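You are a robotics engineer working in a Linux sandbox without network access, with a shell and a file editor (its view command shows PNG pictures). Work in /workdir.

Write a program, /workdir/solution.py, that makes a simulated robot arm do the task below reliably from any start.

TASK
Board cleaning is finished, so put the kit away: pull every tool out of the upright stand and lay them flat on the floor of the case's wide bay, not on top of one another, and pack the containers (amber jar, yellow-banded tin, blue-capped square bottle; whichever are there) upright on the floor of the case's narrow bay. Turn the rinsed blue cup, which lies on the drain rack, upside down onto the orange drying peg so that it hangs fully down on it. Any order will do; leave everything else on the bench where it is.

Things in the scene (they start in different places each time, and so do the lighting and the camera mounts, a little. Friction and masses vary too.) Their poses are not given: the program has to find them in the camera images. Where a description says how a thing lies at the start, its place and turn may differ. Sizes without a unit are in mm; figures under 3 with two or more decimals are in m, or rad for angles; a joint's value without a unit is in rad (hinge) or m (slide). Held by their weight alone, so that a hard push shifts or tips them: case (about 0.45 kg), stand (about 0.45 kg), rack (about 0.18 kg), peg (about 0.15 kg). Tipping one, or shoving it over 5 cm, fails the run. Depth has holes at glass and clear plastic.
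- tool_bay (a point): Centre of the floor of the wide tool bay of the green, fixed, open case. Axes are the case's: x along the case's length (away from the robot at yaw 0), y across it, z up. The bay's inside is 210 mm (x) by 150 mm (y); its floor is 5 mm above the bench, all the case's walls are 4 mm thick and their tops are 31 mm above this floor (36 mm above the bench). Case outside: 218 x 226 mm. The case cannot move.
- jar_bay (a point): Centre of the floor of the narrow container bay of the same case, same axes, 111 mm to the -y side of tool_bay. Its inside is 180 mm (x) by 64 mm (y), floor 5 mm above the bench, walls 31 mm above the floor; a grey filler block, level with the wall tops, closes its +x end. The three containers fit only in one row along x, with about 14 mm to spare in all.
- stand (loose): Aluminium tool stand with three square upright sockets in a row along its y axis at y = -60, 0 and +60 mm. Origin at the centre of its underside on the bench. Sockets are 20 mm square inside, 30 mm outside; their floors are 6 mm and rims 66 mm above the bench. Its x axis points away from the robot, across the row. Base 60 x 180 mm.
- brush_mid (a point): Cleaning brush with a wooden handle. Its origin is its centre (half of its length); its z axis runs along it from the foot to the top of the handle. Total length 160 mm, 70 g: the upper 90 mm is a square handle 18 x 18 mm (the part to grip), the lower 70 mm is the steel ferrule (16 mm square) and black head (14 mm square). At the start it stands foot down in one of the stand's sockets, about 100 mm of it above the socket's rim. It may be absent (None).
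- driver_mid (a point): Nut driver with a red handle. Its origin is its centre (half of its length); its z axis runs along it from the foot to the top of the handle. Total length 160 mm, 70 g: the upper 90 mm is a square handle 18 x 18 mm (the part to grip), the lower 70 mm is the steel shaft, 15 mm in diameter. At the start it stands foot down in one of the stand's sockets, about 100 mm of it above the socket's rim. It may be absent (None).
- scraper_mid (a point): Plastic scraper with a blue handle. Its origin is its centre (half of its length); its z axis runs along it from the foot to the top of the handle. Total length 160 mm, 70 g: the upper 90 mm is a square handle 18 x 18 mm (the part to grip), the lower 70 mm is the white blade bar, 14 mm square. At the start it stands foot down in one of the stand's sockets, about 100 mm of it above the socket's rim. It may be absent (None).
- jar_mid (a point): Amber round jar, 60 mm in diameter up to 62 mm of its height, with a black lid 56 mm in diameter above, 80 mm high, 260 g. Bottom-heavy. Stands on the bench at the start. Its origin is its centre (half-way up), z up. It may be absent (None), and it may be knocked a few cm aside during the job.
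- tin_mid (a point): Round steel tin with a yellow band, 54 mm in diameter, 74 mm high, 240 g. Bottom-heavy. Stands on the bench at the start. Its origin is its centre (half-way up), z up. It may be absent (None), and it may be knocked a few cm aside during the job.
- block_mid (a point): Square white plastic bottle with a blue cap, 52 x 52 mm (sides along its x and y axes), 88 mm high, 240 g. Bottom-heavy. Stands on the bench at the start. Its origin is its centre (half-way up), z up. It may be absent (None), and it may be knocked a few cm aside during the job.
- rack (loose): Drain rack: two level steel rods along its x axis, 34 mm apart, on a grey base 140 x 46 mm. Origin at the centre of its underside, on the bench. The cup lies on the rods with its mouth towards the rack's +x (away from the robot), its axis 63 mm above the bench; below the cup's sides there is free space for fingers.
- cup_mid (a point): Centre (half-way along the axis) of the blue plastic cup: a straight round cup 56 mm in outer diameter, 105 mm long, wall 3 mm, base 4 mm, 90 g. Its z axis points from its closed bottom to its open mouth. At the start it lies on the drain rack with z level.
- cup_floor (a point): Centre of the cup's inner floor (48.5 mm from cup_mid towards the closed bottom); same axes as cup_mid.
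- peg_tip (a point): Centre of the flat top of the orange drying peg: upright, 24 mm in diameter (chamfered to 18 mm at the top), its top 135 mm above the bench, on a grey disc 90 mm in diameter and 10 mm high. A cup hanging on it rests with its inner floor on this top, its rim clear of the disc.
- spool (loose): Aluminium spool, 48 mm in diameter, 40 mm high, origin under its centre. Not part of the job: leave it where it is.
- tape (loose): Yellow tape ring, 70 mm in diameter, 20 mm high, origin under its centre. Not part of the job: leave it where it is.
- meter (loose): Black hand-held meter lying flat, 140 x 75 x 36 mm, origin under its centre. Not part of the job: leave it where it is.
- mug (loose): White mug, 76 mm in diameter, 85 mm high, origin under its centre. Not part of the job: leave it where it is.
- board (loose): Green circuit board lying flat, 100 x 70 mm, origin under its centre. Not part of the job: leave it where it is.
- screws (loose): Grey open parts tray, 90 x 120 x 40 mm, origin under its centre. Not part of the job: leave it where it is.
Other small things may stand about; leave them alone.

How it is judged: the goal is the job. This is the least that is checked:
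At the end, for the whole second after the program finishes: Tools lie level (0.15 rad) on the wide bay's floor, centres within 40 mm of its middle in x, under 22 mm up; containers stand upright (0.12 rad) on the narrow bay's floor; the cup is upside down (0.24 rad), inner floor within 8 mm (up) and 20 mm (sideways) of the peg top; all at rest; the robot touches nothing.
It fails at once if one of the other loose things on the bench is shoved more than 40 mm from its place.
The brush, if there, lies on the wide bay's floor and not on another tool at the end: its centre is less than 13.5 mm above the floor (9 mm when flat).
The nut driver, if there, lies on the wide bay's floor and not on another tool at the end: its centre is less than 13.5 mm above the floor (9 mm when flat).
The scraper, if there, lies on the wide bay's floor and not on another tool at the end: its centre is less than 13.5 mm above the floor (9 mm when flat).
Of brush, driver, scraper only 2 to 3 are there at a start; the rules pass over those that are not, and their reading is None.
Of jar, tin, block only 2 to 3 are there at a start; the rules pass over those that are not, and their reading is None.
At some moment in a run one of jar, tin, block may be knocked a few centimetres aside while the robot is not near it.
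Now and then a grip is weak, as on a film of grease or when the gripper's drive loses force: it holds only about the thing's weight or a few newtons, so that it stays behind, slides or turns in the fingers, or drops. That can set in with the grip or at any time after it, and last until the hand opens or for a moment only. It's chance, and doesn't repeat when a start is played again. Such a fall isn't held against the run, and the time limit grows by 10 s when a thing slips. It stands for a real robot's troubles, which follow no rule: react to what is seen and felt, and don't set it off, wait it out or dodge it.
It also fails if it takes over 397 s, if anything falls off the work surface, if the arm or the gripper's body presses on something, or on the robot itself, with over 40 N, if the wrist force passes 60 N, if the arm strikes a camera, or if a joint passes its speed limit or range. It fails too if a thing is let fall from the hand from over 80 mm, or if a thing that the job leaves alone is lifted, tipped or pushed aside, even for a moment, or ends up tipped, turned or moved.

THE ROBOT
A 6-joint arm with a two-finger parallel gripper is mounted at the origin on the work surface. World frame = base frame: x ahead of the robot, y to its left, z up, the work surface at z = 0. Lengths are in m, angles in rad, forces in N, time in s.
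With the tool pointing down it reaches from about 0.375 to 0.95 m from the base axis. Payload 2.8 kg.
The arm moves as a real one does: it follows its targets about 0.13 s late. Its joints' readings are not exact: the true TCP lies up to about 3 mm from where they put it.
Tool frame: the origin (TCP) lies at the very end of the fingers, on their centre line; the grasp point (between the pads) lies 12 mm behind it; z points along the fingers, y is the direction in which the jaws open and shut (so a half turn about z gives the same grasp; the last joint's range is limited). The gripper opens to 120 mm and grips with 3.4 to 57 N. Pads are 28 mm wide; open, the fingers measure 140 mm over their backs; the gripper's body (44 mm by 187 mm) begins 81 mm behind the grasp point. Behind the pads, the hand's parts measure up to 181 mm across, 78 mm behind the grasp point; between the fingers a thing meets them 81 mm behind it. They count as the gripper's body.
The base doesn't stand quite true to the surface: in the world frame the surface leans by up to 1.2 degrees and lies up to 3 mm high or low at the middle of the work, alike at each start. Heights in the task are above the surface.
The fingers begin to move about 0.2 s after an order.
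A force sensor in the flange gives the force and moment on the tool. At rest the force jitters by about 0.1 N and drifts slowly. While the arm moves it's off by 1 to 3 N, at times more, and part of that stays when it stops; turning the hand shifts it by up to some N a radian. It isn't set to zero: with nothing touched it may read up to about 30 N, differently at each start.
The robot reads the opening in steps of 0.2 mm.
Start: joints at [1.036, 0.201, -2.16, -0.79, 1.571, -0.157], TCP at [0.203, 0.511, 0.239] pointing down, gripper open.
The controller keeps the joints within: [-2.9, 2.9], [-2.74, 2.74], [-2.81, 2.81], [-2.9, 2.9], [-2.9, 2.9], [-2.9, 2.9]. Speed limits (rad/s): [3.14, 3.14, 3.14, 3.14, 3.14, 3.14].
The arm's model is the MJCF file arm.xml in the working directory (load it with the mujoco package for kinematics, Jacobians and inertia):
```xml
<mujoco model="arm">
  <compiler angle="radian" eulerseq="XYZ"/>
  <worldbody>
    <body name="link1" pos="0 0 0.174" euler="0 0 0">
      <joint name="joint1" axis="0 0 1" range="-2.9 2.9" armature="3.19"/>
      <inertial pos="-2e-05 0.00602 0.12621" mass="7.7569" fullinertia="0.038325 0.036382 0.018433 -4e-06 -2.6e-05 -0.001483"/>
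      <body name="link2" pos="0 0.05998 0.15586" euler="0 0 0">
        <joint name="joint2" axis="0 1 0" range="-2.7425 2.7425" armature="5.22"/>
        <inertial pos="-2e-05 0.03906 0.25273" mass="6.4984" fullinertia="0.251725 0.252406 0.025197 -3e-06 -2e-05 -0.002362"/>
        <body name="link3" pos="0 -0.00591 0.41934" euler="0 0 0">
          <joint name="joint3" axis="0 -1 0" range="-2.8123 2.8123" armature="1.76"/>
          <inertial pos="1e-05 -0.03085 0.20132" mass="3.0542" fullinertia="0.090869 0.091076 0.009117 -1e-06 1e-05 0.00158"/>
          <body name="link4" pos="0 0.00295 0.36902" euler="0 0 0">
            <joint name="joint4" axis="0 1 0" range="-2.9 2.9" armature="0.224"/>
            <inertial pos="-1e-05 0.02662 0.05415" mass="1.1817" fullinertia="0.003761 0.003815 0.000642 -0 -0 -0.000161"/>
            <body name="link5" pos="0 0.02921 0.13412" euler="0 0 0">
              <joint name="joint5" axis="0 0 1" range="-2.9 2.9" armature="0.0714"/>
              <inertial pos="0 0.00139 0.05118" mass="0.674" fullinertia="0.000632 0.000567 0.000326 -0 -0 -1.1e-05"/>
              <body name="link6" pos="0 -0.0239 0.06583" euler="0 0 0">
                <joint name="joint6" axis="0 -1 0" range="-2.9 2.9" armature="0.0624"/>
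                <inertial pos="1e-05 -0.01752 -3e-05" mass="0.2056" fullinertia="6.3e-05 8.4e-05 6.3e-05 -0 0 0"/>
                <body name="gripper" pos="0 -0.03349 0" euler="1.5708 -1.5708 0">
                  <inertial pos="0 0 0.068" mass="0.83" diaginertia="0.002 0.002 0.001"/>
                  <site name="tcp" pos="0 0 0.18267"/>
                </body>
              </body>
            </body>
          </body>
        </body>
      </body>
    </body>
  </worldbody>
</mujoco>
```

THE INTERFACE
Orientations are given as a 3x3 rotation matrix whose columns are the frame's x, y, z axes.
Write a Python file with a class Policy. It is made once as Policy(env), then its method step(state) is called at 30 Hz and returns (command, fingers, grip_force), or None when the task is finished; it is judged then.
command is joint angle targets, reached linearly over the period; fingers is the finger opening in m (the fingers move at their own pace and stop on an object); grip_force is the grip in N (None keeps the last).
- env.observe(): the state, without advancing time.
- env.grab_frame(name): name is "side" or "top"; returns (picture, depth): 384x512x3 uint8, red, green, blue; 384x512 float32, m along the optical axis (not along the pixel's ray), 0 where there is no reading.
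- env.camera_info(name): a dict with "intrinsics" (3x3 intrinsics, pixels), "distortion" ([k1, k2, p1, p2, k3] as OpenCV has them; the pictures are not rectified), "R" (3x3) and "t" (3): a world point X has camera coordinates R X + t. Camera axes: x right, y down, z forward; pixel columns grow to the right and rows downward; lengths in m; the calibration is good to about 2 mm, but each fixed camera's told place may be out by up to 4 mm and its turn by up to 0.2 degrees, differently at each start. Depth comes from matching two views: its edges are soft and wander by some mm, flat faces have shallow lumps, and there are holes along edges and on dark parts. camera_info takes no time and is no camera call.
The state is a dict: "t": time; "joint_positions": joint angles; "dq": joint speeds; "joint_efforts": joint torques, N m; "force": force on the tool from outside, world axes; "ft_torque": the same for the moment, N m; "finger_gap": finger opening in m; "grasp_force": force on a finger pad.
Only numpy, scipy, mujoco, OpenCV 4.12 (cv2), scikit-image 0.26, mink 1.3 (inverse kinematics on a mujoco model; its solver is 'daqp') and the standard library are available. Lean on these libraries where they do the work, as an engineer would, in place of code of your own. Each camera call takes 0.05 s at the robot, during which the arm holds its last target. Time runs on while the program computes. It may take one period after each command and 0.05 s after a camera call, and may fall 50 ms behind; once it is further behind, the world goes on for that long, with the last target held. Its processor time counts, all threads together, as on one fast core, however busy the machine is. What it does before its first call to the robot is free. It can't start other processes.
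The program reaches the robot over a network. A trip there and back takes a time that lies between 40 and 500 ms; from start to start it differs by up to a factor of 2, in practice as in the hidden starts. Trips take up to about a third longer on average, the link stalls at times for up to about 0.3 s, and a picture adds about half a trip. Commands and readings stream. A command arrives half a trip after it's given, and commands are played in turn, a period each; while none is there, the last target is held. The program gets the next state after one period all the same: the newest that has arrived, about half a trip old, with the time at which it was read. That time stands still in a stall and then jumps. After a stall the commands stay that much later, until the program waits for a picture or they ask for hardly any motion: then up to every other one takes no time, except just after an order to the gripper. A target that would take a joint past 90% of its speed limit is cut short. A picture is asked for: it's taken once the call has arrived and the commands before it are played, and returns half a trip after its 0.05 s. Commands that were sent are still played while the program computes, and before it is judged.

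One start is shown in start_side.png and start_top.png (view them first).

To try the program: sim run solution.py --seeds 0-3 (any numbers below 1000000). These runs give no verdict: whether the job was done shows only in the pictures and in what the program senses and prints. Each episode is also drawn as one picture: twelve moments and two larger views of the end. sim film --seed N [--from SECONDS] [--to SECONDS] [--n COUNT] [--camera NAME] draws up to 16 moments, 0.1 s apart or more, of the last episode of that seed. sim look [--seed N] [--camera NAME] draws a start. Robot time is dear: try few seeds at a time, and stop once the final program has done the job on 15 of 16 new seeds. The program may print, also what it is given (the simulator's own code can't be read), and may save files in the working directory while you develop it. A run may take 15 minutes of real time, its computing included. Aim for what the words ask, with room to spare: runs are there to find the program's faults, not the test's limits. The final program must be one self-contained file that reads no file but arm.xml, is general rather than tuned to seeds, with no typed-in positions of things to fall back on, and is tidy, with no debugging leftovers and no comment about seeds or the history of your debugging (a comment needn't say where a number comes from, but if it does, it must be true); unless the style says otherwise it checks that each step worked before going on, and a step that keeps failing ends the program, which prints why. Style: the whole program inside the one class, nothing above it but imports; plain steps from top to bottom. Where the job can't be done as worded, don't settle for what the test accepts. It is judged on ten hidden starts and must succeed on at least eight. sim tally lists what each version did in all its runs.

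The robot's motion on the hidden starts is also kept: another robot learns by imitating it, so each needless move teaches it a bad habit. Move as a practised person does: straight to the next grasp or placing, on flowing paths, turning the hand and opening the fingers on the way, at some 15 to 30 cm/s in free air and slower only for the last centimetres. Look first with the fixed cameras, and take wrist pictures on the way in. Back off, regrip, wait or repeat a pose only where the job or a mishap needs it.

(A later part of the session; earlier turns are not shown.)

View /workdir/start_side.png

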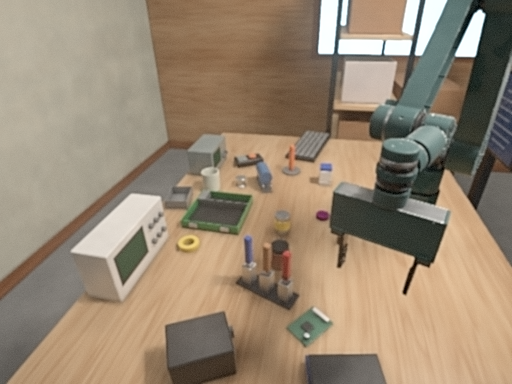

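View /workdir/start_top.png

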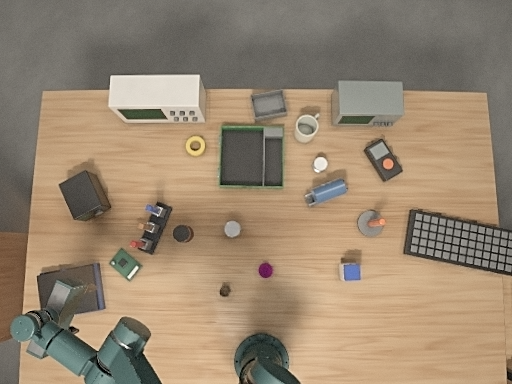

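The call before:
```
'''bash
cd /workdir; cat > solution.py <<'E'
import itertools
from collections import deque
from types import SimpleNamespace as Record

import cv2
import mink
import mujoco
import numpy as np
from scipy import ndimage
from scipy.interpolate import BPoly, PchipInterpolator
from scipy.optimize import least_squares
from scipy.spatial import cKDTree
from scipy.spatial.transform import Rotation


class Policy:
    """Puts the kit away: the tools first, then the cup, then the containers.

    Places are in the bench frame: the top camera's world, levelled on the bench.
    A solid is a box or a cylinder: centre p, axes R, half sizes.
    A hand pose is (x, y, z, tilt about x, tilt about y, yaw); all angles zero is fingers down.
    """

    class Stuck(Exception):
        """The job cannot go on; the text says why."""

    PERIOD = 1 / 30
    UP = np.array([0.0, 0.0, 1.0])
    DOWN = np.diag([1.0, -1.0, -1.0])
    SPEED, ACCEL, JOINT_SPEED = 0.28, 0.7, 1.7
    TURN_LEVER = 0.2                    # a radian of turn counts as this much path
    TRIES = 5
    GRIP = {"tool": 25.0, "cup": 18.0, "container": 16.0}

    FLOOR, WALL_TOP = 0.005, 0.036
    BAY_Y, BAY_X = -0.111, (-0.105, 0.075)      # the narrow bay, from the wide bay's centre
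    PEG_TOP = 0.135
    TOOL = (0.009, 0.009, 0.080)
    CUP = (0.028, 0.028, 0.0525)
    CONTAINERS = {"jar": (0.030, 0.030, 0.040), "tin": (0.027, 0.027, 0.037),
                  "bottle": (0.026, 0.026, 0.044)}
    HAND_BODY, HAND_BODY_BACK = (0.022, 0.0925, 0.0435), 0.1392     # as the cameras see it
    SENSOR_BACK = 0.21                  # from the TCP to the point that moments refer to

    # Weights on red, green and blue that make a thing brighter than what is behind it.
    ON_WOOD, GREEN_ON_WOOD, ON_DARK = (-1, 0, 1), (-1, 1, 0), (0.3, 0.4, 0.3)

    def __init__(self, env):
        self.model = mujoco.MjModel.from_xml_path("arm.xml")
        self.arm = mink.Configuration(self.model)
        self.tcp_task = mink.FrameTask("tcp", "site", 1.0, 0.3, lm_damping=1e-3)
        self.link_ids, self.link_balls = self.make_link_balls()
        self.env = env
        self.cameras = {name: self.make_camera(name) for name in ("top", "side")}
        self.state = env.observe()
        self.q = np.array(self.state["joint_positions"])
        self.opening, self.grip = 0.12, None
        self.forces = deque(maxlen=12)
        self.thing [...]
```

                yield from self.wait(3)
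                self.peak_load = self.forces[-1]
                return False
            if held is not None and not self.holds(held):
                ahead = np.minimum(i + np.cumsum(np.linspace(0.9, 0.0, 10)), len(path.joints) - 1)
                steps = np.arange(len(path.joints))
                for at in ahead:
                    self.q = np.array([np.interp(at, steps, column) for column in path.joints.T])
                    yield
                return False
        return True

    def step_aside(self, spot, radius):
        """Takes the hand to the nearest place where the arm does not hide a spot from above."""
        here = self.hand_pose(self.q)
        eye = self.cameras["top"].eye
        sight = (spot - eye) / np.linalg.norm(spot - eye)

        def hides(q):
            balls = self.robot_balls(q, self.opening)
            along = (balls[:, :3] - eye) @ sight
            apart = np.linalg.norm(balls[:, :3] - eye - np.outer(along, sight), axis=1)
            return np.any(apart - balls[:, 3] < radius * along / np.linalg.norm(spot - eye))

        if not hides(self.q) and self.rise == 0:
            yield from self.wait(4)
            return
        world = self.obstacles()
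        height = max(here[2] + self.rise + 0.02, 0.14)
        for distance in (0.0, 0.06, 0.12, 0.18, 0.25, 0.35, 0.5):
            for bearing in np.radians([90, -90, 135, -135, 180, 45, -45]) + np.arctan2(here[1], here[0]):
                pose = np.r_[here[:2] + distance * np.array([np.cos(bearing), np.sin(bearing)]),
                             height, here[3:]]
                if distance > 0.2:
                    pose[3:] = 0, 0, np.arctan2(pose[1], pose[0])
                q = self.solve(pose)
                if q is None or hides(q):
                    continue
                path = self.route(self.q, self.rise, pose, np.zeros(3), self.opening, world)
                if path is not None:
                    yield from self.follow(path)
                    self.rise = 0.0
                    yield from self.wait(4)
                    return

    # ------------------------------------------------------------------ choosing grasps and places

    def choose_plan(self, waiting):
        """Takes the nearest thing that can be reached. The jar has the least room in the bay, so
        another container goes in before it and shows how true the aim is."""
        here = self.hand_pose(self.q)[:3]
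        packed = any(t.kind == "container" and t not in waiting for t in self.things)

        def rank(thing):
            return (["tool", "cup", "container"].index(thing.kind), thing.tries == 0,
                    thing.name == "jar" and not packed, np.linalg.norm(thing.p - here))

        for spare in (0.032, 0.014):
            for thing in sorted(waiting, key=rank):
                plan = self.plan(thing, 2 * thing.half[1] + spare)
                if plan is not None:
                    return plan
        raise self.Stuck("no free grasp for the " + ", ".join(t.name for t in waiting))

    def plan(self, thing, opening):
        """Finds the grasp and the placing that take the least joint motion and touch nothing."""
        world, others = self.obstacles(), self.obstacles(without=thing)
        for final in (True, False):
            options = []
            for grasp in self.grasps(thing):
                picks = self.stations(self.turns_of(thing), grasp, opening, world)
                places = picks and self.stations(self.targets(thing, final), grasp,
                                                 2 * thing.half[1] + 0.012, others)
                for pick, place in itertools.product(picks, places):
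                    cost = (self.effort(self.q, pick.q) + self.effort(pick.q, place.q)
                            + pick.cost + place.cost + grasp.cost)
                    options.append((cost, grasp, pick, place))
            for _, grasp, pick, place in sorted(options, key=lambda option: option[0])[:12]:
                standing_tool = thing.kind == "tool" and thing.R[2, 2] > 0.7
                plan = Record(thing=thing, grasp=grasp, pick=pick, place=place, opening=opening,
                              lift=0.11 if standing_tool else 0.04)
                place.final = final
                plan.pause = thing.kind == "container" or len(self.cameras["top"].sightings) < 2
                back = -self.frame(pick.pose)[1][:, 2]
                if plan.pause:
                    hover = pick.pose + np.r_[0.055 * back, 0, 0, 0]
                    plan.path = self.route(self.q, self.rise, hover, 0.002 * back, opening, world)
                else:
                    plan.path = self.route(self.q, self.rise, pick.pose, 0.045 * back, opening, world)
                if plan.path and self.carry_route(plan, pick.q, plan.lift, place, others):
                    return plan
        return None

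    def plan_carry(self, plan):
        """Plans the carry with what is known now about the grasp and the place."""
        thing, others = plan.thing, self.obstacles(without=plan.thing)
        for final in (True, False):
            places = self.stations(self.targets(thing, final), plan.grasp,
                                   2 * thing.half[1] + 0.012, others)
            for place in sorted(places, key=lambda s: self.effort(self.q, s.q) + s.cost)[:6]:
                place.final = final
                path = self.carry_route(plan, self.q, self.rise, place, others)
                if path is not None:
                    plan.place = place
                    return path
        return None

    def carry_route(self, plan, q, rise, place, world):
        """The path to where the slow setting down begins."""
        thing = plan.thing
        above, lead_in = 0.045, 0.01 * self.UP
        if place.final and thing.kind == "cup":
            above = 2 * thing.half[2] + 0.012
        elif place.final and thing.kind == "container":
            above = self.WALL_TOP - self.FLOOR + 0.007
            lead_in = 0.065 * self.UP - 0.012 * self.case.R[:, 0]
        cargo = self.surface(thing.half, thing.round, 0.012) @ plan.grasp.R.T + plan.grasp.p
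        goal = place.pose + np.r_[0, 0, above, 0, 0, 0]
        return self.route(q, rise, goal, lead_in, 2 * thing.half[1], world, cargo)

    def grasps(self, thing):
        """Ways to hold the thing, each as its pose in the hand; the jaws shut along its y axis.
        The slant is the angle between the fingers and the thing's axis."""
        upness = thing.R[2, 2]
        if thing.kind == "tool":
            slants, along = ((115, 125, 135) if upness > 0.7 else (90, 115, 65)), 0.005
        elif thing.kind == "cup":
            slants, along = ((135,) if upness > 0.7 else (45, 57, 33)), -0.006
        else:
            slants, along = ((180,) if upness > 0.7 else (45,) if upness < -0.7 else (135,)), 0.02
        for order, slant in enumerate(np.radians(slants)):
            depth = 0.012
            if thing.kind == "tool":    # the pads' corners stay 3 mm above the lying tool's underside
                depth = (0.006 - 0.014 * abs(np.cos(slant))) / np.sin(slant)
            for sign in (1,) if np.isclose(slant, np.pi) else (1, -1):
                R = Rotation.from_rotvec([0, sign * slant, 0]).as_matrix()
                yield Record(p=-along * R[:, 2] - depth * self.UP, R=R, cost=0.25 * order)

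    def turns_of(self, thing):
        """The thing's pose in each of the turns about its axis in which it can be gripped."""
        axis = thing.R[:, 2]
        if abs(axis[2]) < 0.7:
            return self.spins(thing.p, self.axes(axis, np.cross(axis, self.UP)), 2)
        return self.spins(thing.p, thing.R, 18 if thing.round else 4)

    def targets(self, thing, final):
        """Poses to put the thing in: its final place, or else a spot for a new grasp."""
        along, across = self.case.R[:, 0], self.case.R[:, 1]
        if thing.kind == "tool":
            lanes = [self.case.p + y * across + (self.FLOOR + 0.0095) * self.UP
                     for y in (-0.042, 0.0, 0.042)]
            lying = [t for t in self.things if t.kind == "tool" and t is not thing]
            free = [p for p in lanes if all(
                self.distance(t, p + np.outer(np.linspace(-0.08, 0.08, 9), along)).min() > 0.022
                for t in lying)]
            return [pose for p in free[:1 if final else 3] for way in (1, -1)
                    for pose in self.spins(p, self.axes(way * along, across), 2)]
        if final and thing.kind == "cup":
            height = self.PEG_TOP + 0.004 - thing.half[2] + 0.001
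            return self.spins(np.r_[self.peg.p[:2], height], self.DOWN, 12)
        if final:
            p = self.case.p + self.case.R @ [self.bay_slot(thing), self.BAY_Y, self.FLOOR + thing.half[2]]
            return self.spins(p, self.case.R, 2) if thing.R[2, 2] > 0.7 else []
        spot = self.free_spot(thing)
        if thing.kind == "container" and thing.R[2, 2] > -0.7:
            return self.spins(np.r_[spot, thing.half[2] + 0.001], np.eye(3), 8)
        return [pose for _, R in self.spins(spot, np.eye(3), 8) for pose in self.spins(
            np.r_[spot, thing.half[0] + 0.001], self.axes(R[:, 0], R[:, 1]), 2)]

    def bay_slot(self, thing):
        """The containers go in from the far end, and share the spare length evenly."""
        containers = [t for t in self.things if t.kind == "container"]
        packed = [t for t in containers if t is not thing and t.status in ("placed", "done")]
        end = min([self.BAY_X[1]] + [(t.p - self.case.p) @ self.case.R[:, 0] - t.half[0] for t in packed])
        widths = [2 * t.half[0] for t in containers if t not in packed]
        return end - (end - self.BAY_X[0] - sum(widths)) / (len(widths) + 1) - thing.half[0]

    def free_spot(self, thing):
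        """The nearest roomy spot on the bench within easy reach."""
        x, y = np.meshgrid(np.arange(0.3, 0.7, 0.02), np.arange(-0.4, 0.4, 0.02))
        spots = np.c_[x.ravel(), y.ravel(), np.full(x.size, 0.02)]
        spots = spots[abs(np.linalg.norm(spots, axis=1) - 0.56) < 0.12]
        room = self.clearance(np.c_[spots, np.zeros(len(spots))], self.obstacles(without=thing), 0.09)
        return spots[np.argmax(room - 0.1 * np.linalg.norm(spots - thing.p, axis=1)), :2]

    def stations(self, thing_poses, grasp, opening, world):
        """The hand poses, free and within reach, that hold a thing at the given poses."""
        found = []
        hand = self.hand_balls(opening)
        for p, R in thing_poses:
            R = R @ grasp.R.T
            p = p - R @ grasp.p
            if R[2, 2] > -0.3:
                continue
            balls = np.c_[hand[:, :3] @ R.T + p, hand[:, 3]]
            room = self.clearance(balls, world).min()
            if room < 0.002 or (balls[:, 2] - balls[:, 3]).min() < 0.002:
                continue
            pose = self.pose_of(p, R)
            q = self.solve(pose)
            if q is not None and self.arm_is_free(q[None], world):
                awkward = max(0, 0.6 - np.sin(q[4])) + max(0, q[2] + 0.8) + max(0, abs(q[5]) - 2.4)
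                found.append(Record(pose=pose, q=q, cost=150 * max(0, 0.012 - room) + 3 * awkward))
        return found

    @staticmethod
    def effort(a, b):
        return np.linalg.norm((a - b) * [1.5, 1.5, 1.2, 0.8, 0.6, 0.6])

    # ------------------------------------------------------------------ paths

    def route(self, q, rise, goal, lead_in, opening, world, cargo=None):
        """One flowing path: straight up by rise, over the lowest free arch, then straight in to
        the goal from goal + lead_in. Cargo is the held thing, as points in the hand's frame."""
        start = self.hand_pose(q)
        hand = self.hand_balls(opening)
        load = hand if cargo is None else np.vstack([hand, np.c_[cargo, np.zeros(len(cargo))]])
        for margin, extra in itertools.product((0.018, 0.006), (0.0, 0.03, 0.06, 0.1, 0.16)):
            a = start[:3] + (rise + (extra / 3 if rise else 0)) * self.UP
            b = goal[:3] + lead_in
            bend = min(0.035, 0.3 * np.linalg.norm(b - a))
            a1 = a + (bend * self.UP if rise else 0.1 * (b - a))
            b1 = b + (bend * lead_in / np.linalg.norm(lead_in) if lead_in.any() else 0.1 * (a - b))
            knots = [a, a1, a1 + 0.2 * (b1 - a1) + extra * self.UP,
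                     b1 + 0.2 * (a1 - b1) + extra * self.UP, b1, b]
            length = np.linalg.norm(b - a) + extra + self.TURN_LEVER * np.linalg.norm(goal[3:] - start[3:])
            u = np.linspace(0, 1, 12 + int(length / 0.016))
            arch = BPoly(np.array(knots)[:, None], [0, 1])(u)
            arch = np.c_[arch, start[3:] + np.outer(u * u * (3 - 2 * u), goal[3:] - start[3:])]
            room = self.room_along(arch, load, world)
            # Near its ends the arch need not be clearer than the ends themselves are.
            needed = np.minimum(margin, np.minimum(room[0] - 0.003 + 0.1 * u, room[-1] - 0.003 + 0.1 * (1 - u)))
            if np.any(room < needed):
                continue
            up, down = self.line(start, arch[0])[:-1], self.line(arch[-1], goal)[1:]
            if len(down) and self.room_along(down, hand, world).min() < 0.001:
                return None
            poses = np.vstack([up, arch, down])
            joints = self.track(poses, q)
            if joints is None:
                return None
            if self.arm_is_free(joints[::3], world):
                return self.timed(poses, joints, self.SPEED, len(up), bool(rise), lead_in.any())
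        return None

    def straight(self, goal, speed):
        poses = self.line(self.hand_pose(self.q), goal, at_least=6)
        joints = self.track(poses, self.q)
        if joints is None:
            raise self.Stuck("a straight move leaves the arm's reach")
        return self.timed(poses, joints, speed, 0, False, True)

    @staticmethod
    def line(a, b, at_least=1):
        return np.linspace(a, b, max(at_least, 1 + int(np.ceil(np.linalg.norm((b - a)[:3]) / 0.005 - 0.01))))

    def timed(self, poses, joints, speed, clear_from, gentle_start, gentle_end):
        """Times a path within the limits on speed and acceleration, slower near a contact."""
        steps = np.diff(poses * [1, 1, 1, *[self.TURN_LEVER] * 3], axis=0)
        ds = np.linalg.norm(steps, axis=1) + 1e-6
        s = np.r_[0, np.cumsum(ds)]
        curvature = np.linalg.norm(np.diff(steps / ds[:, None], axis=0), axis=1) / ds[1:]
        joint_cap = self.JOINT_SPEED * ds / (abs(np.diff(joints, axis=0)).max(axis=1) + 1e-9)
        v = np.r_[0, np.min([np.sqrt(1.5 * self.ACCEL / (curvature + 1e-6)), joint_cap[1:], joint_cap[:-1]], axis=0), 0]
        v = np.minimum(v, speed)
        if gentle_start:
            v = np.minimum(v, 0.06 + 2.0 * s)
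        if gentle_end:
            v = np.minimum(v, 0.025 + 2.5 * (s[-1] - s))
        for i in range(1, len(v)):
            v[i] = min(v[i], np.sqrt(v[i - 1] ** 2 + 2 * self.ACCEL * ds[i - 1]))
        for i in range(len(v) - 2, -1, -1):
            v[i] = min(v[i], np.sqrt(v[i + 1] ** 2 + 2 * self.ACCEL * ds[i]))
        t = np.r_[0, np.cumsum(2 * ds / (v[1:] + v[:-1]))]
        ticks = np.clip(np.arange(-1, t[-1] / self.PERIOD + 3) * self.PERIOD, 0, t[-1])
        smooth = ndimage.uniform_filter1d(PchipInterpolator(t, joints)(ticks), 3, axis=0, mode="nearest")
        return Record(joints=smooth, clear_from=int(t[clear_from] / self.PERIOD))

    # ------------------------------------------------------------------ the arm and what it may touch

    def frame(self, pose):
        turn = Rotation.from_rotvec([pose[3], pose[4], 0]) * Rotation.from_rotvec([0, 0, pose[5]])
        return pose[:3], turn.as_matrix() @ self.DOWN

    def frames(self, poses):
        turn = (Rotation.from_rotvec(poses[:, 3:] * [1, 1, 0]) * Rotation.from_rotvec(poses[:, 3:] * [0, 0, 1]))
        return poses[:, :3], turn.as_matrix() @ self.DOWN

    def pose_of(self, p, R, near_yaw=None):
        """The yaw is wound so that the last joint is near the middle of its range."""
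        tilt = np.cross(-self.UP, R[:, 2])
        tilt /= np.sinc(np.arccos(np.clip(-R[2, 2], -1, 1)) / np.pi)
        x = Rotation.from_rotvec(-tilt).apply(R[:, 0])
        middle = np.arctan2(p[1], p[0]) if near_yaw is None else near_yaw
        return np.r_[p, tilt[:2], middle + (np.arctan2(x[1], x[0]) - middle + np.pi) % (2 * np.pi) - np.pi]

    def tcp_frame(self, q):
        """The hand's frame by the joint readings alone."""
        self.arm.update(q)
        top = self.cameras["top"]
        return (top.level @ (self.arm.data.site_xpos[0] - top.origin),
                top.level @ self.arm.data.site_xmat[0].reshape(3, 3))

    def hand_pose(self, q):
        p, R = self.tcp_frame(q)
        return self.pose_of(p + self.offset("top", p), R, near_yaw=q[0] - q[5])

    def aim_at(self, p, R):
        top = self.cameras["top"]
        p = top.level.T @ (p - self.offset("top", p)) + top.origin
        self.tcp_task.set_target(mink.SE3.from_rotation_and_translation(mink.SO3.from_matrix(top.level.T @ R), p))

    def converge(self, tolerance):
        """Inverse kinematics from the model's present joints; None if out of reach or range."""
        for _ in range(14):
            dq = mink.solve_ik(self.arm, [self.tcp_task], 1.0, "daqp", 1e-6, limits=[])
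            size = abs(dq).max()
            self.arm.integrate_inplace(dq * min(1.0, 0.5 / (size + 1e-9)), 1.0)
            if size < tolerance:
                q = self.arm.q.copy()
                usable = np.all(abs(q) < self.model.jnt_range[:, 1] - 0.1) and q[2] < -0.3 and np.sin(q[4]) > 0.2
                return q if usable else None
        return None

    def solve(self, pose):
        bearing = np.arctan2(pose[1], pose[0])
        self.arm.update(np.array([bearing, 0.3, -1.9, -0.63, np.pi / 2, bearing - pose[5]]))
        self.aim_at(*self.frame(pose))
        return self.converge(0.03)

    def track(self, poses, q):
        self.arm.update(q)
        joints = []
        for p, R in zip(*self.frames(poses)):
            self.aim_at(p, R)
            joints.append(self.converge(0.01))
            if joints[-1] is None:
                return None
        return np.array(joints)

    def make_link_balls(self):
        """Balls (x, y, z, radius) that cover the links, sized from depth pictures of the arm."""
        cover = {
            "link1": [(0, 0, z, 0.08) for z in (-0.12, -0.04, 0.04)] + [(0, 0, 0.155, 0.095)],
            "link2": [(0, 0.045, z, 0.06) for z in np.linspace(0.07, 0.35, 6)] + [(0, 0.04, 0, 0.09), (0, 0.04, 0.42, 0.085)],
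            "link3": [(0, -0.035, z, 0.042) for z in np.linspace(0.07, 0.32, 7)] + [(0, -0.04, 0, 0.075)],
            "link4": [(0, y, 0, 0.052) for y in (-0.07, -0.02, 0.03)] + [(0, 0.029, z, 0.035) for z in (0.06, 0.095, 0.13)],
            "link5": [(0, 0, 0.03, 0.033), (0, 0.022, 0.066, 0.038), (0, -0.01, 0.066, 0.035), (0, -0.04, 0.066, 0.033)]}
        ids = [self.model.body(name).id for name, balls in cover.items() for _ in balls]
        return np.array(ids), np.array([ball for balls in cover.values() for ball in balls], float)

    @staticmethod
    def hand_balls(opening):
        side = opening / 2 + 0.005
        fingers = itertools.product((-0.009, 0, 0.009), (-side, side), np.arange(-0.005, -0.09, -0.011), [0.005])
        core = itertools.product([0], np.linspace(-0.072, 0.072, 7), (-0.114, -0.14, -0.164), [0.022])
        edges = itertools.product((-0.018, 0.018), np.linspace(-0.09, 0.09, 11), (-0.094, -0.18), [0.004])
        corners = itertools.product((-0.018, 0.018), (-0.09, 0.09), (-0.115, -0.137, -0.159), [0.004])
        return np.array([*fingers, *core, *edges, *corners])

    def arm_balls(self, q):
        self.arm.update(q)
        data, top = self.arm.data, self.cameras["top"]
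        centres = data.xpos[self.link_ids] + np.einsum(
            "nij,nj->ni", data.xmat[self.link_ids].reshape(-1, 3, 3), self.link_balls[:, :3])
        return np.c_[(centres - top.origin) @ top.level.T, self.link_balls[:, 3]]

    def robot_balls(self, q, opening):
        p, R = self.frame(self.hand_pose(q))
        hand = self.hand_balls(opening)
        return np.vstack([self.arm_balls(q), np.c_[hand[:, :3] @ R.T + p, hand[:, 3]]])

    def arm_is_free(self, joints, world):
        """Whether the links keep clear of the bench, of the things on it and of each other."""
        balls = np.array([self.arm_balls(q) for q in joints])
        outer, inner = balls[:, self.link_ids >= 4], balls[:, self.link_ids <= 2]
        apart = (np.linalg.norm(outer[:, :, None, :3] - inner[:, None, :, :3], axis=3)
                 - outer[:, :, None, 3] - inner[:, None, :, 3])
        moving = balls[:, self.link_ids >= 3].reshape(-1, 4)
        return (apart.min() > 0.01 and abs(joints[:, 3]).max() < 2.25
                and (moving[:, 2] - moving[:, 3]).min() > 0.025
                and self.clearance(moving, world).min() > 0.015)

    def obstacles(self, without=None):
        solids = self.fixtures + [t for t in self.things if t is not without and t.status != "lost"]
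        points = np.vstack([self.surface(s.half, s.round, 0.006) @ s.R.T + s.p for s in solids])
        return [self.clutter, cKDTree(points, balanced_tree=False)]

    @staticmethod
    def clearance(balls, world, most=0.02):
        room = np.full(len(balls), most)
        for group in (balls[:, 3] <= 0.01, balls[:, 3] > 0.01):
            if group.any():
                for tree in world:
                    far, _ = tree.query(balls[group, :3], distance_upper_bound=most + balls[group, 3].max())
                    room[group] = np.minimum(room[group], far - balls[group, 3])
        return room

    def room_along(self, poses, balls, world):
        p, R = self.frames(poses)
        centres = np.einsum("nij,kj->nki", R, balls[:, :3]) + p[:, None]
        moved = np.c_[centres.reshape(-1, 3), np.tile(balls[:, 3], len(poses))]
        room = np.minimum(self.clearance(moved, world), moved[:, 2] - moved[:, 3])
        return room.reshape(len(poses), -1).min(axis=1)

    # ------------------------------------------------------------------ solids

    class Solid:
        def __init__(self, p, R, half, round=False, name=None, kind=None):
            self.p, self.R, self.half, self.round = np.array(p, float), R, np.array(half), round
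            self.name, self.kind = name, kind
            self.status, self.tries = "waiting", 0      # or held, placed, done, lost

    @staticmethod
    def yawed(yaw):
        return Rotation.from_rotvec([0, 0, yaw]).as_matrix()

    @staticmethod
    def axes(z, y):
        z = z / np.linalg.norm(z)
        x = np.cross(y, z)
        x /= np.linalg.norm(x)
        return np.c_[x, np.cross(z, x), z]

    def spins(self, p, R, count):
        return [(p, R @ self.yawed(2 * np.pi * i / count)) for i in range(count)]

    @staticmethod
    def surface(half, round, spacing):
        ticks = [np.linspace(-h, h, 2 + int(2 * h / spacing)) for h in half]
        grid = np.stack(np.meshgrid(*ticks), axis=-1).reshape(-1, 3)
        points = grid[np.isclose(abs(grid), half).any(axis=1)]
        if round:
            flat = points[:, :2]
            flat *= (abs(flat).max(axis=1) / (np.linalg.norm(flat, axis=1) + 1e-9))[:, None]
        return points

    @staticmethod
    def corners(solid):
        turns = np.linspace(0, 2 * np.pi, 28, endpoint=False)
        ring = np.c_[np.cos(turns), np.sin(turns)] if solid.round else [(1, 1), (-1, 1), (-1, -1), (1, -1)]
        return np.array([(x, y, z) for z in (1, -1) for x, y in ring]) * solid.half @ solid.R.T + solid.p

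    def top_of(self, solid):
        return self.corners(solid)[:, 2].max()

    @staticmethod
    def distance(solid, points):
        """Signed distance from the solid's surface."""
        local = (points - solid.p) @ solid.R
        if solid.round:
            over = np.c_[np.hypot(local[:, 0], local[:, 1]), abs(local[:, 2])] - solid.half[1:]
        else:
            over = abs(local) - solid.half
        return np.linalg.norm(np.maximum(over, 0), axis=1) + np.minimum(over.max(axis=1), 0)

    # ------------------------------------------------------------------ cameras

    def make_camera(self, name):
        info = self.env.camera_info(name)
        K, lens = np.array(info["intrinsics"]), np.array(info["distortion"])
        pixels = np.dstack(np.meshgrid(np.arange(512.0), np.arange(384.0))).reshape(-1, 1, 2)
        flat = cv2.undistortPoints(pixels, K, lens).reshape(384, 512, 2)
        R = np.array(info["R"])
        return Record(K=K, lens=lens, R=R, eye=-R.T @ info["t"], level=None, origin=None, sightings=[],
                      rays=(np.dstack([flat, np.ones((384, 512))]) @ R).astype(np.float32))

    def level_camera(self, camera, depth):
        """Fits the bench's plane and restates the camera's pose in the bench frame."""
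        points = (camera.rays * depth[..., None] + camera.eye)[depth > 0][::5]
        points = points[(abs(points[:, 2]) < 0.025) & (abs(points[:, 0] - 0.55) < 0.3) & (abs(points[:, 1]) < 0.5)]
        for band in (0.012, 0.006, 0.004, 0.004):
            rows = np.c_[points[:, :2], np.ones(len(points))]
            plane = np.linalg.lstsq(rows, points[:, 2], rcond=None)[0]
            points = points[abs(rows @ plane - points[:, 2]) < band]
        camera.level = self.axes(np.r_[-plane[:2], 1], [0, 1, 0]).T
        camera.origin = plane[2] * self.UP
        camera.R = camera.R @ camera.level.T
        camera.eye = camera.level @ (camera.eye - camera.origin)
        camera.rays = (camera.rays @ camera.level.T).astype(np.float32)

    def look(self, name):
        """Takes a picture. The hand in it ties the camera to the arm, and the cameras together."""
        camera = self.cameras[name]
        image, depth = self.env.grab_frame(name)
        self.state = self.env.observe()
        if camera.level is None:
            self.level_camera(camera, depth)
        depth = cv2.medianBlur(depth, 3)
        view = Record(camera=camera, image=image.astype(np.float32), depth=depth, eye=camera.eye,
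                      points=camera.rays * depth[..., None] + camera.eye.astype(np.float32),
                      q=np.array(self.state["joint_positions"]))
        self.sight_hand(view)
        p, _ = self.tcp_frame(view.q)
        shift = (self.offset("top", p) - self.offset(name, p)) * [1, 1, 0]
        view.eye = view.eye + shift
        view.points += shift.astype(np.float32)
        view.height = np.where(depth > 0, view.points[..., 2], 0)
        return view

    def offset(self, name, p):
        """Where the camera sees the hand, less where the joints put it; near sightings count most."""
        sightings = np.array(self.cameras[name].sightings or [np.r_[p, 0, 0, 0, 1]])
        weights = sightings[:, 6] / (0.01 + ((sightings[:, :3] - p) ** 2).sum(axis=1)) ** 2
        return weights @ sightings[:, 3:6] / weights.sum()

    def sight_hand(self, view):
        p, R = self.tcp_frame(view.q)
        told = p - self.HAND_BODY_BACK * R[:, 2]
        body = self.Solid(told, R, self.HAND_BODY)
        sight = self.axes(told - view.eye, [0, 1, 0] if view.camera is self.cameras["top"] else self.UP)
        points = view.points[self.silhouette(view, [body], 3) & (view.depth > 0)]
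        for reach in (0.012, 0.003):
            edge = self.outline(view, self.corners(body), self.ON_WOOD)
            shift, score = self.match_edges(view, edge, [sight[:, 0], sight[:, 1]], reach)
            body.p = body.p + sight[:, :2] @ shift
            local = abs((points - body.p) @ R)
            on_face = points[(abs(self.distance(body, points)) < 0.012) & (np.hypot(local[:, 0], local[:, 1]) > 0.04)
                             & (np.sort(local - body.half, axis=1)[:, 1] < -0.007)]
            if len(on_face) < 60 or score < 0.2:
                return
            fit = least_squares(lambda x: self.distance(body, on_face - x[0] * sight[:, 2]), [0.0],
                                loss="soft_l1", f_scale=0.002)
            body.p = body.p + fit.x[0] * sight[:, 2]
        view.camera.sightings.append(np.r_[p, body.p - told, 1.0])

    @staticmethod
    def project(view, points):
        camera = view.camera
        inside = (np.reshape(points, (-1, 3)) - view.eye) @ camera.R.T
        return cv2.projectPoints(inside, np.zeros(3), np.zeros(3), camera.K, camera.lens)[0][:, 0]

    def depth_beyond(self, view, points):
        """How far behind each point the camera's reading lies; NaN where it has none."""
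        seen = ndimage.map_coordinates(view.depth, self.project(view, points).T[::-1], order=0)
        return np.where(seen > 0, seen - (points - view.eye) @ view.camera.R[2], np.nan)

    def silhouette(self, view, solids, grow):
        mask = np.zeros(view.depth.shape, np.uint8)
        for solid in solids:
            hull = cv2.convexHull(np.rint(self.project(view, self.corners(solid))).astype(np.int32))
            cv2.fillConvexPoly(mask, hull, 1)
        return cv2.dilate(mask, np.ones((2 * grow + 1, 2 * grow + 1), np.uint8)) > 0

    def in_sight(self, thing, view):
        corners = self.corners(thing)
        points = np.vstack([corners, (corners + thing.p) / 2])
        points[:, 2] = self.top_of(thing)
        return not np.any(self.depth_beyond(view, points) < -0.04)

    def edge(self, view, a, b, inside, colour):
        """Samples of a straight edge: rows of place, outward normal in the picture, colour weights."""
        count = 1 + int(np.linalg.norm(b - a) / 0.004)
        points = a + np.outer((np.arange(count) + 0.5) / count, b - a)
        first, last, within = self.project(view, np.array([a, b, inside]))
        normal = (last - first)[::-1] * [1, -1] / (np.linalg.norm(last - first) + 1e-9)
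        return np.c_[points, np.tile(np.r_[normal * np.sign(normal @ (first - within)), colour], (count, 1))]

    def outline(self, view, corners, colour):
        hull = corners[cv2.convexHull(self.project(view, corners).astype(np.float32), returnPoints=False)[:, 0]]
        centre = corners.mean(axis=0)
        return np.vstack([self.edge(view, a, b, centre, colour) for a, b in zip(hull, np.roll(hull, 1, axis=0))])

    def match_edges(self, view, edge, motions, reach):
        """How much of each motion lays the edge samples best on the picture's edges, and a score."""
        pixels = self.project(view, edge[:, :3])
        shown = ~(self.depth_beyond(view, edge[:, :3]) < -0.025) & np.all((pixels > 4) & (pixels < [507, 379]), axis=1)
        if shown.sum() < 12:
            return np.zeros(len(motions)), 0.0
        gain = np.array([((self.project(view, edge[:, :3] + 0.001 * motion) - pixels) * edge[:, 3:5]).sum(axis=1)
                         for motion in motions])[:, shown] / 0.001
        edge, pixels = edge[shown], pixels[shown]
        across = (pixels[:, None] + edge[:, None, 3:5] * np.linspace(-10, 10, 201)[:, None]).astype(np.float32)
        profile = (cv2.remap(view.image, across[..., 0], across[..., 1], cv2.INTER_CUBIC) * edge[:, None, 5:]).sum(axis=2)
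        fall = np.maximum(profile[:, :-10] - profile[:, 10:], 0)
        fall /= fall.max(axis=1, keepdims=True) + 10
        best = np.zeros(len(motions))
        for span, count in ((reach, 13), (reach / 5, 9)):
            trials = best + np.array(list(itertools.product(np.linspace(-span, span, count), repeat=len(motions))))
            columns = np.clip(np.rint(10 * trials @ gain + 95).astype(int), 0, 190)
            scores = fall[np.arange(len(fall)), columns].mean(axis=1) - 2 * np.linalg.norm(trials, axis=1)
            best = trials[scores.argmax()]
        return best, scores.max()

    def settle_on_edges(self, view, solid, edges_of, turn=True):
        """Slides and turns a solid on the bench until its edges lie on the picture's."""
        for reach in (0.007, 0.002):
            edge = edges_of(solid)
            swing = np.cross(self.UP, edge[:, :3] - solid.p)
            lever = np.linalg.norm(swing, axis=1).mean()
            motions = [np.eye(3)[0], np.eye(3)[1]] + [swing / lever] * turn
            move, score = self.match_edges(view, edge, motions, reach)
            solid.p = solid.p + np.r_[move[:2], 0]
            if turn:
                solid.R = self.yawed(move[2] / lever) @ solid.R
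        return score

    @staticmethod
    def blobs(view, mask, least):
        """The connected patches of a mask, each with its pixels, points and footprint."""
        labels, _ = ndimage.label(mask, np.ones((3, 3)))
        found = []
        for label, box in enumerate(ndimage.find_objects(labels), 1):
            member = labels[box] == label
            if member.sum() >= least:
                points = view.points[box][member].astype(float)
                centre, size, angle = cv2.minAreaRect(points[:, :2].astype(np.float32) * 1000)
                found.append(Record(points=points, colour=np.median(view.image[box][member], axis=0),
                                    centre=np.array(centre) / 1000, top=np.percentile(points[:, 2], 90),
                                    length=max(size) / 1000, width=min(size) / 1000,
                                    yaw=np.radians(angle + 90 * (size[1] > size[0]))))
        return found

    def free_of_robot(self, view):
        """The pixels that show something standing on the bench other than the robot."""
        x, y = view.points[..., 0], view.points[..., 1]
        mask = (view.height > 0.007) & (view.height < 0.3) & (x > -0.1) & (x < 1.05) & (abs(y) < 0.85)
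        points = view.points[mask]
        robot = np.zeros(len(points), bool)
        tree = cKDTree(points, balanced_tree=False)
        balls = self.robot_balls(view.q, self.state["finger_gap"])
        for near in tree.query_ball_point(balls[:, :3], balls[:, 3] + np.where(balls[:, 3] > 0.03, 0.025, 0.009)):
            robot[near] = True
        mask[mask] = ~robot
        return mask

    # ------------------------------------------------------------------ the first look

    def survey(self):
        view = self.look("top")
        self.look("side")
        standing = self.free_of_robot(view)
        self.find_case(view, standing)
        self.find_tools(view, standing)
        self.find_peg(view, standing)
        for name, half in self.CONTAINERS.items():
            container = self.Solid([0.5, 0, half[2]], np.eye(3), half, name != "bottle", name, "container")
            if self.find_upright(container, view, 1.0):
                self.things.append(container)
        self.find_cup(view, standing)
        print("Found: " + ", ".join(thing.name for thing in self.things))

        # Whatever else stands on the bench is clutter, taken as solid from its top down.
        points = view.points[standing & ~self.silhouette(view, self.fixtures + self.things, 3)]
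        cells = np.unique(np.rint(points / 0.006), axis=0) * 0.006
        cells = np.vstack([cells - drop * self.UP for drop in np.arange(0, 0.3, 0.012)])
        self.clutter = cKDTree(np.unique(np.rint(cells[cells[:, 2] > 0] / 0.006), axis=0) * 0.006)

    def find_case(self, view, standing):
        red, green, blue = np.moveaxis(view.image, 2, 0)
        walls = standing & (view.height < 0.05) & (green > 1.05 * red + 2) & (green > 1.15 * blue)
        joined = cv2.morphologyEx(walls.astype(np.uint8), cv2.MORPH_CLOSE, np.ones((7, 7), np.uint8))
        rings = [b for b in self.blobs(view, (joined > 0) & (view.depth > 0), 80) if b.width > 0.19 and b.length < 0.27]
        if not rings:
            raise self.Stuck("the case is not to be seen")
        R = self.yawed((rings[0].yaw + np.pi / 4) % (np.pi / 2) - np.pi / 4)
        self.case = self.Solid(np.r_[rings[0].centre, 0] + 0.034 * R[:, 1], R, (0, 0, 0))
        # Wall tops: from, to, the way their edge faces, and what is behind that edge.
        rims = [((-0.105, -0.07), (-0.105, 0.07), (1, 0), self.ON_DARK),
                ((-0.105, -0.138), (-0.105, -0.084), (1, 0), self.ON_DARK),
                ((0.109, -0.14), (0.109, 0.07), (1, 0), self.GREEN_ON_WOOD),
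                ((0.075, -0.138), (0.075, -0.084), (-1, 0), self.ON_DARK),
                ((-0.1, 0.079), (0.1, 0.079), (0, 1), self.GREEN_ON_WOOD),
                ((-0.1, 0.075), (0.1, 0.075), (0, -1), self.ON_DARK),
                ((-0.1, -0.075), (0.1, -0.075), (0, 1), self.ON_DARK),
                ((-0.1, -0.079), (0.07, -0.079), (0, -1), self.ON_DARK),
                ((-0.1, -0.143), (0.07, -0.143), (0, 1), self.ON_DARK),
                ((-0.1, -0.147), (0.1, -0.147), (0, -1), self.GREEN_ON_WOOD)]

        def sharp_rims(case):
            """Leaves out the edges below which the camera sees the wall's side."""
            edges = []
            for a, b, facing, colour in rims:
                a, b = (case.p + case.R @ np.r_[end, self.WALL_TOP] for end in (a, b))
                facing = case.R @ np.r_[facing, 0]
                if facing @ (view.eye - a) < 0.04:
                    edges.append(self.edge(view, a, b, a - 0.01 * facing, colour))
            return np.vstack(edges)

        self.settle_on_edges(view, self.case, sharp_rims)
        parts = [((0, -0.034, 0.0025), (0.109, 0.113, 0.0025)), ((0.09, self.BAY_Y, 0.018), (0.015, 0.032, 0.018))]
        parts += [((0, y, 0.018), (0.109, 0.002, 0.018)) for y in (0.077, -0.077, -0.145)]
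        parts += [((x, -0.034, 0.018), (0.002, 0.113, 0.018)) for x in (-0.107, 0.107)]
        self.fixtures += [self.Solid(self.case.p + self.case.R @ p, self.case.R, half) for p, half in parts]

    def find_tools(self, view, standing):
        """The handles' tops show which sockets are filled; the stand's base gives their exact row."""
        tops = np.array([b.points[b.points[:, 2] > b.top - 0.008, :2].mean(axis=0)
                         for b in self.blobs(view, standing & (view.height > 0.146), 8)
                         if b.length < 0.035 and abs(b.top - 0.166) < 0.012]).reshape(-1, 2)
        tops = tops[[np.sum(np.linalg.norm(tops - top, axis=1) < 0.135) > 1 for top in tops]]
        if len(tops) < 2:
            raise self.Stuck("the tools are not to be seen")
        a, b = max(itertools.combinations(tops, 2), key=lambda pair: np.linalg.norm(pair[0] - pair[1]))
        R = self.axes(self.UP, np.r_[b - a, 0])
        bases = [self.Solid(np.r_[centre, 0.003], R, (0.03, 0.09, 0.003))
                 for centre in ([(a + b) / 2] if np.linalg.norm(b - a) > 0.09 else [a, b])]
        base = max(bases, key=lambda solid: self.settle_on_edges(
            view, solid, lambda s: self.outline(view, self.corners(s), -np.array(self.ON_DARK))))
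        sockets = [self.Solid(base.p + base.R @ [0, y, 0.03], base.R, (0.015, 0.015, 0.033)) for y in (-0.06, 0, 0.06)]
        self.fixtures += [base] + sockets
        for number, top in enumerate(tops, 1):
            socket = min(sockets, key=lambda s: np.linalg.norm(s.p[:2] - top))
            self.things.append(self.Solid(np.r_[socket.p[:2], 0.086], base.R, self.TOOL, False, f"tool {number}", "tool"))
            self.things[-1].top_seen = top

    def find_peg(self, view, standing):
        tips = [b for b in self.blobs(view, standing & (view.height > 0.115), 12)
                if b.length < 0.04 and abs(b.top - self.PEG_TOP) < 0.01 and b.colour[0] > 1.4 * b.colour[2]]
        if not tips:
            raise self.Stuck("the peg is not to be seen")
        disc = self.Solid(np.r_[tips[0].points[:, :2].mean(axis=0), 0.005], np.eye(3), (0.045, 0.045, 0.005), True)
        self.settle_on_edges(view, disc, lambda s: self.outline(view, self.corners(s), self.ON_WOOD), turn=False)
        self.peg = self.Solid(np.r_[disc.p[:2], self.PEG_TOP / 2], np.eye(3), (0.012, 0.012, self.PEG_TOP / 2), True)
        self.fixtures += [disc, self.peg]

    def find_cup(self, view, standing):
        blue = view.image[..., 2] > 1.15 * view.image[..., 0]
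        mask = standing & blue & (view.height > 0.068) & ~self.silhouette(view, self.things, 1)
        cups = [b for b in self.blobs(view, mask, 150) if abs(b.length - 0.105) < 0.025 and b.width < 0.075]
        if not cups:
            raise self.Stuck("the cup is not to be seen")
        mouth = self.yawed(cups[0].yaw)[:, 0]
        mouth = mouth * np.sign(mouth[:2] @ cups[0].centre)
        cup = self.Solid(np.r_[cups[0].centre, 0.063], self.axes(mouth, np.cross(self.UP, mouth)), self.CUP, True, "cup", "cup")
        self.settle_on_edges(view, cup, lambda s: self.outline(view, self.corners(s), self.ON_WOOD))
        self.things.append(cup)
        self.fixtures.append(self.Solid(np.r_[(cup.p - 0.012 * mouth)[:2], 0.019], cup.R, (0.019, 0.023, 0.072)))

    # ------------------------------------------------------------------ finding things again

    def lids(self, thing, view, band):
        """Patches with the height and the colour of this container's top."""
        red, _, blue = np.moveaxis(view.image, 2, 0)
        x, y, _ = np.moveaxis((view.points - self.case.p.astype(np.float32)) @ self.case.R.astype(np.float32), 2, 0)
        in_case = (abs(x) < 0.109) & (abs(y + 0.034) < 0.113)
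        level = abs(view.height - 2 * thing.half[2] - self.FLOOR * in_case) < band
        coloured = blue > 1.35 * red if thing.name == "bottle" else abs(blue - red) < 0.2 * red + 8
        others = [t for t in self.things if t is not thing and t.status in ("placed", "done")]
        mask = level & coloured & ~self.silhouette(view, [self.lid_of(t) for t in others], 1)
        return self.blobs(view, ndimage.binary_opening(mask, np.ones((2, 2))), 15)

    def lid_of(self, thing):
        half = np.r_[thing.half[:2] - 0.002 * (thing.name == "jar"), 0]
        return self.Solid(thing.p + thing.half[2] * thing.R[:, 2], thing.R, half, thing.round)

    def find_upright(self, thing, view, within):
        """Finds a standing container by its top."""
        width = 2 * thing.half[0]
        found = []
        for blob in self.lids(thing, view, 0.005):
            base = self.FLOOR * (self.distance(self.fixtures[0], np.r_[blob.centre, 0.002][None])[0] < 0)
            wrong = np.median(blob.points[:, 2]) - base - 2 * thing.half[2]
            solid = np.mean(np.linalg.norm(blob.points[:, :2] - blob.centre, axis=1) < 0.3 * width) > 0.25
            if (blob.width > width - 0.02 and blob.length < width + 0.01 and solid and abs(wrong) < 0.003
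                    and np.linalg.norm(blob.centre - thing.p[:2]) < within):
                found.append((abs(wrong), blob, base))
        if not found:
            return False
        _, blob, base = min(found, key=lambda entry: entry[0])
        thing.p, thing.R = np.r_[blob.centre, base + thing.half[2]], self.yawed(blob.yaw)
        lid = self.lid_of(thing)
        colour = self.ON_DARK if base and thing.name == "tin" else self.ON_WOOD
        self.settle_on_edges(view, lid, lambda s: self.outline(view, self.corners(s), colour), turn=not thing.round)
        thing.p[:2], thing.R = lid.p[:2], lid.R
        return True

    def still_there(self, thing, view):
        """Checks from the side that a container has not been knocked since it was last seen."""
        top = self.surface(self.lid_of(thing).half - [0.008, 0.008, 0], thing.round, 0.005) @ thing.R.T
        beyond = self.depth_beyond(view, top + thing.p + (thing.half[2] - 0.001) * thing.R[:, 2])
        return thing.R[2, 2] < 0.99 or np.sum(beyond > 0.035) < 0.1 * len(top)

    def find(self, thing, view, far=False):
        """Finds a thing however it lies, and judges whether it is in its place."""
        within = 0.5 if far else 0.1
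        upright = thing.kind == "container" and self.find_upright(thing, view, within)
        if not upright and not self.find_lying(thing, view, within):
            return False
        if self.in_place(thing):
            if thing.status == "placed" and thing.kind == "container":
                across = self.case.R[:, 1]
                miss = (thing.p - thing.aim.p) @ across
                if abs(miss) < 0.004:
                    self.cameras["top"].sightings.append(np.r_[thing.p, thing.aim.offset + miss * across, 4.0])
            thing.status = "done"
        else:
            if thing.status == "placed":
                print(f"{self.state['t']:.1f} s, {thing.name}: does not lie right")
            thing.status = "waiting"
        return True

    def unexplained(self, thing, view, mask):
        """Of the masked pixels, those that show nothing known but the given thing."""
        points = view.points[mask]
        mask = mask.copy()
        mask[mask] = self.clearance(np.c_[points, np.zeros(len(points))], self.obstacles(without=thing), 0.008) > 0.007
        return mask

    def fit_solid(self, solid, points, motions):
        """Moves a solid onto the points. Motions: rows of shift and turn that it is free to make."""
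        def moved(x):
            twist = x @ motions
            return self.Solid(solid.p + twist[:3], Rotation.from_rotvec(twist[3:] / 0.05).as_matrix() @ solid.R,
                              solid.half, solid.round)

        def misfit(x):
            return np.r_[self.distance(moved(x), points), 0.1 * x]

        fit = least_squares(misfit, np.zeros(len(motions)), loss="soft_l1", f_scale=0.002, x_scale=0.01, max_nfev=15)
        return moved(fit.x), np.minimum(abs(fit.fun[:len(points)]), 0.01).mean()

    def find_lying(self, thing, view, within):
        near = np.linalg.norm(view.points[..., :2] - thing.p[:2].astype(np.float32), axis=2) < within + 0.08
        mask = self.unexplained(thing, view, self.free_of_robot(view) & near)
        blobs = self.blobs(view, ndimage.binary_opening(mask, np.ones((3, 3))), 20)
        if not blobs:
            return False
        blob = max(blobs, key=lambda b: len(b.points))
        points = blob.points[::1 + len(blob.points) // 250]
        fits = []
        for axis in (self.UP, *self.yawed(blob.yaw).T[:2]):
            R = self.axes(axis, np.cross(self.UP, axis)) if axis[2] == 0 else self.yawed(blob.yaw)
            p = np.r_[blob.centre, blob.top - thing.half[2 if axis[2] else 0]]
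            if p[2] > thing.half[2 if axis[2] else 0] - 0.01:
                fits.append(self.fit_solid(self.Solid(p, R, thing.half, thing.round), points, np.eye(6)))
        if not fits:
            return False
        best, _ = min(fits, key=lambda fit: fit[1])
        thing.p, thing.R = best.p, best.R
        if thing.kind == "cup" and thing.R[2, 2] > 0.7:
            thing.R = thing.R @ self.DOWN
        return True

    def seen_grasp(self, thing, grasp):
        """How the thing sits in the fingers; the given grasp itself if it has not shifted."""
        points = []
        for name in ("side", "top")[:1 + (thing.kind == "cup")]:
            view = self.look(name)
            p, R = self.frame(self.hand_pose(view.q))
            x, y, z = np.moveaxis((view.points - p.astype(np.float32)) @ R.astype(np.float32), 2, 0)
            between = ((abs(y) < thing.half[1] + 0.004) & (x * x + z * z < 0.16 ** 2) & (z > -0.085) & (view.height > 0.012)
                       & ~((abs(x) < 0.018) & (z < 0.004) & (abs(y) > thing.half[1] - 0.005)))
            points.append((view.points[self.unexplained(thing, view, between)] - p) @ R)
        points = np.vstack(points)
        if len(points) < 25:
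            return grasp
        points = points[::1 + len(points) // 250]
        assumed = self.Solid(grasp.p, grasp.R, thing.half, thing.round)
        slips = np.eye(6)[[0, 2, 4]]
        best, misfit = self.fit_solid(assumed, points, slips)
        if misfit > 0.003:
            turns = Rotation.from_rotvec(np.outer([-1.2, -0.6, 0.6, 1.2], [0, 1, 0])).as_matrix()
            best, misfit = min([(best, misfit)] + [self.fit_solid(self.Solid(grasp.p, turn @ grasp.R, thing.half, thing.round),
                                                                  points, slips) for turn in turns], key=lambda fit: fit[1])
        sideways, _, lengthways = abs((best.p - grasp.p) @ grasp.R)
        self.last_fit = (sideways, lengthways, np.arccos(min(1, best.R[:, 2] @ grasp.R[:, 2])), misfit, len(points))
        if sideways < 0.006 and lengthways < 0.012 and best.R[:, 2] @ grasp.R[:, 2] > np.cos(0.12):
            return grasp
        return Record(p=best.p, R=best.R)
E
cat > off.py <<'E'
import sys,time,importlib,itertools
from u import *
from solution import Policy
np.set_printoptions(precision=4,suppress=True,linewidth=200)
class Env:
    def __init__(s,d,k=0): s.d=d;s.k=k
    def camera_info(s,n): return s.d['info'][n]
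    def observe(s): return s.d['st']
    def grab_frame(s,n): return s.d[n][s.k]
def draw(P,view,z=4,crop=(100,300,100,410),solids=None):
    a,b,c,d=crop;im=cv2.resize(view.image.astype('uint8')[a:b,c:d],None,fx=z,fy=z,interpolation=cv2.INTER_CUBIC)
    for s in solids or P.fixtures+P.things:
        C=P.corners(s);uv=(P.project(view,C)-[c,a]+.5)*z-.5
        for pts in(uv[:len(uv)//2],cv2.convexHull(uv.astype('float32'))[:,0]):
            cv2.polylines(im,[np.rint(pts*16).astype('int32')],True,(255,0,255) if s.kind else (0,255,255),1,cv2.LINE_AA,4)
    return im[...,::-1]
if __name__=='__main__':
  ims=[]
  for i in range(12):
    d=load(i);res=[]
    for k in range(4):
        P=Policy(Env(d,k));t=time.process_time();P.survey() ;t=time.process_time()-t
        res.append(np.array([np.r_[s.p[:2],np.arctan2(s.R[1,1],s.R[0,1])%(np.pi/2)*(not s.round or s.name=='cup')] for s in [P.case,P.peg]+P.things]))
    print(i,round(t,2),P.clutter.n,'case',P.case.p,[ (np.array(c.sightings)[:,3:6]*1e3).round(1) if c.sightings else None for c in P.cameras.values()])
    print('  spread mm',(np.ptp(res,axis=0)*[1e3,1e3,57]).round(1).tolist() if len({len(r) for r in res})==1 else 'DIFF')
    print('  tops',[((t.top_seen-t.p[:2])*1e3).round(1) for t in P.things if t.kind=='tool'])
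    ims.append(draw(P,P.look('top'),3))
  for j in range(2): cv2.imwrite(f'pics/{"ab"[j]}.png',np.vstack([np.hstack(ims[i:i+2]) for i in range(6*j,6*j+6,2)]))
E
OMP_NUM_THREADS=1 python off.py | uniq
```

```text
Found: tool 1, tool 2, jar, bottle, cup
Traceback (most recent call last):
  File "/workdir/off.py", line 22, in <module>
    P=Policy(Env(d,k));t=time.process_time();P.survey() ;t=time.process_time()-t
                                             ~~~~~~~~^^
  File "/workdir/solution.py", line 904, in survey
    self.find_case(view, standing)
    ~~~~~~~~~~~~~~^^^^^^^^^^^^^^^^
  File "/workdir/solution.py", line 926, in find_case
    raise self.Stuck("the case is not to be seen")
solution.Policy.Stuck: the case is not to be seen
```

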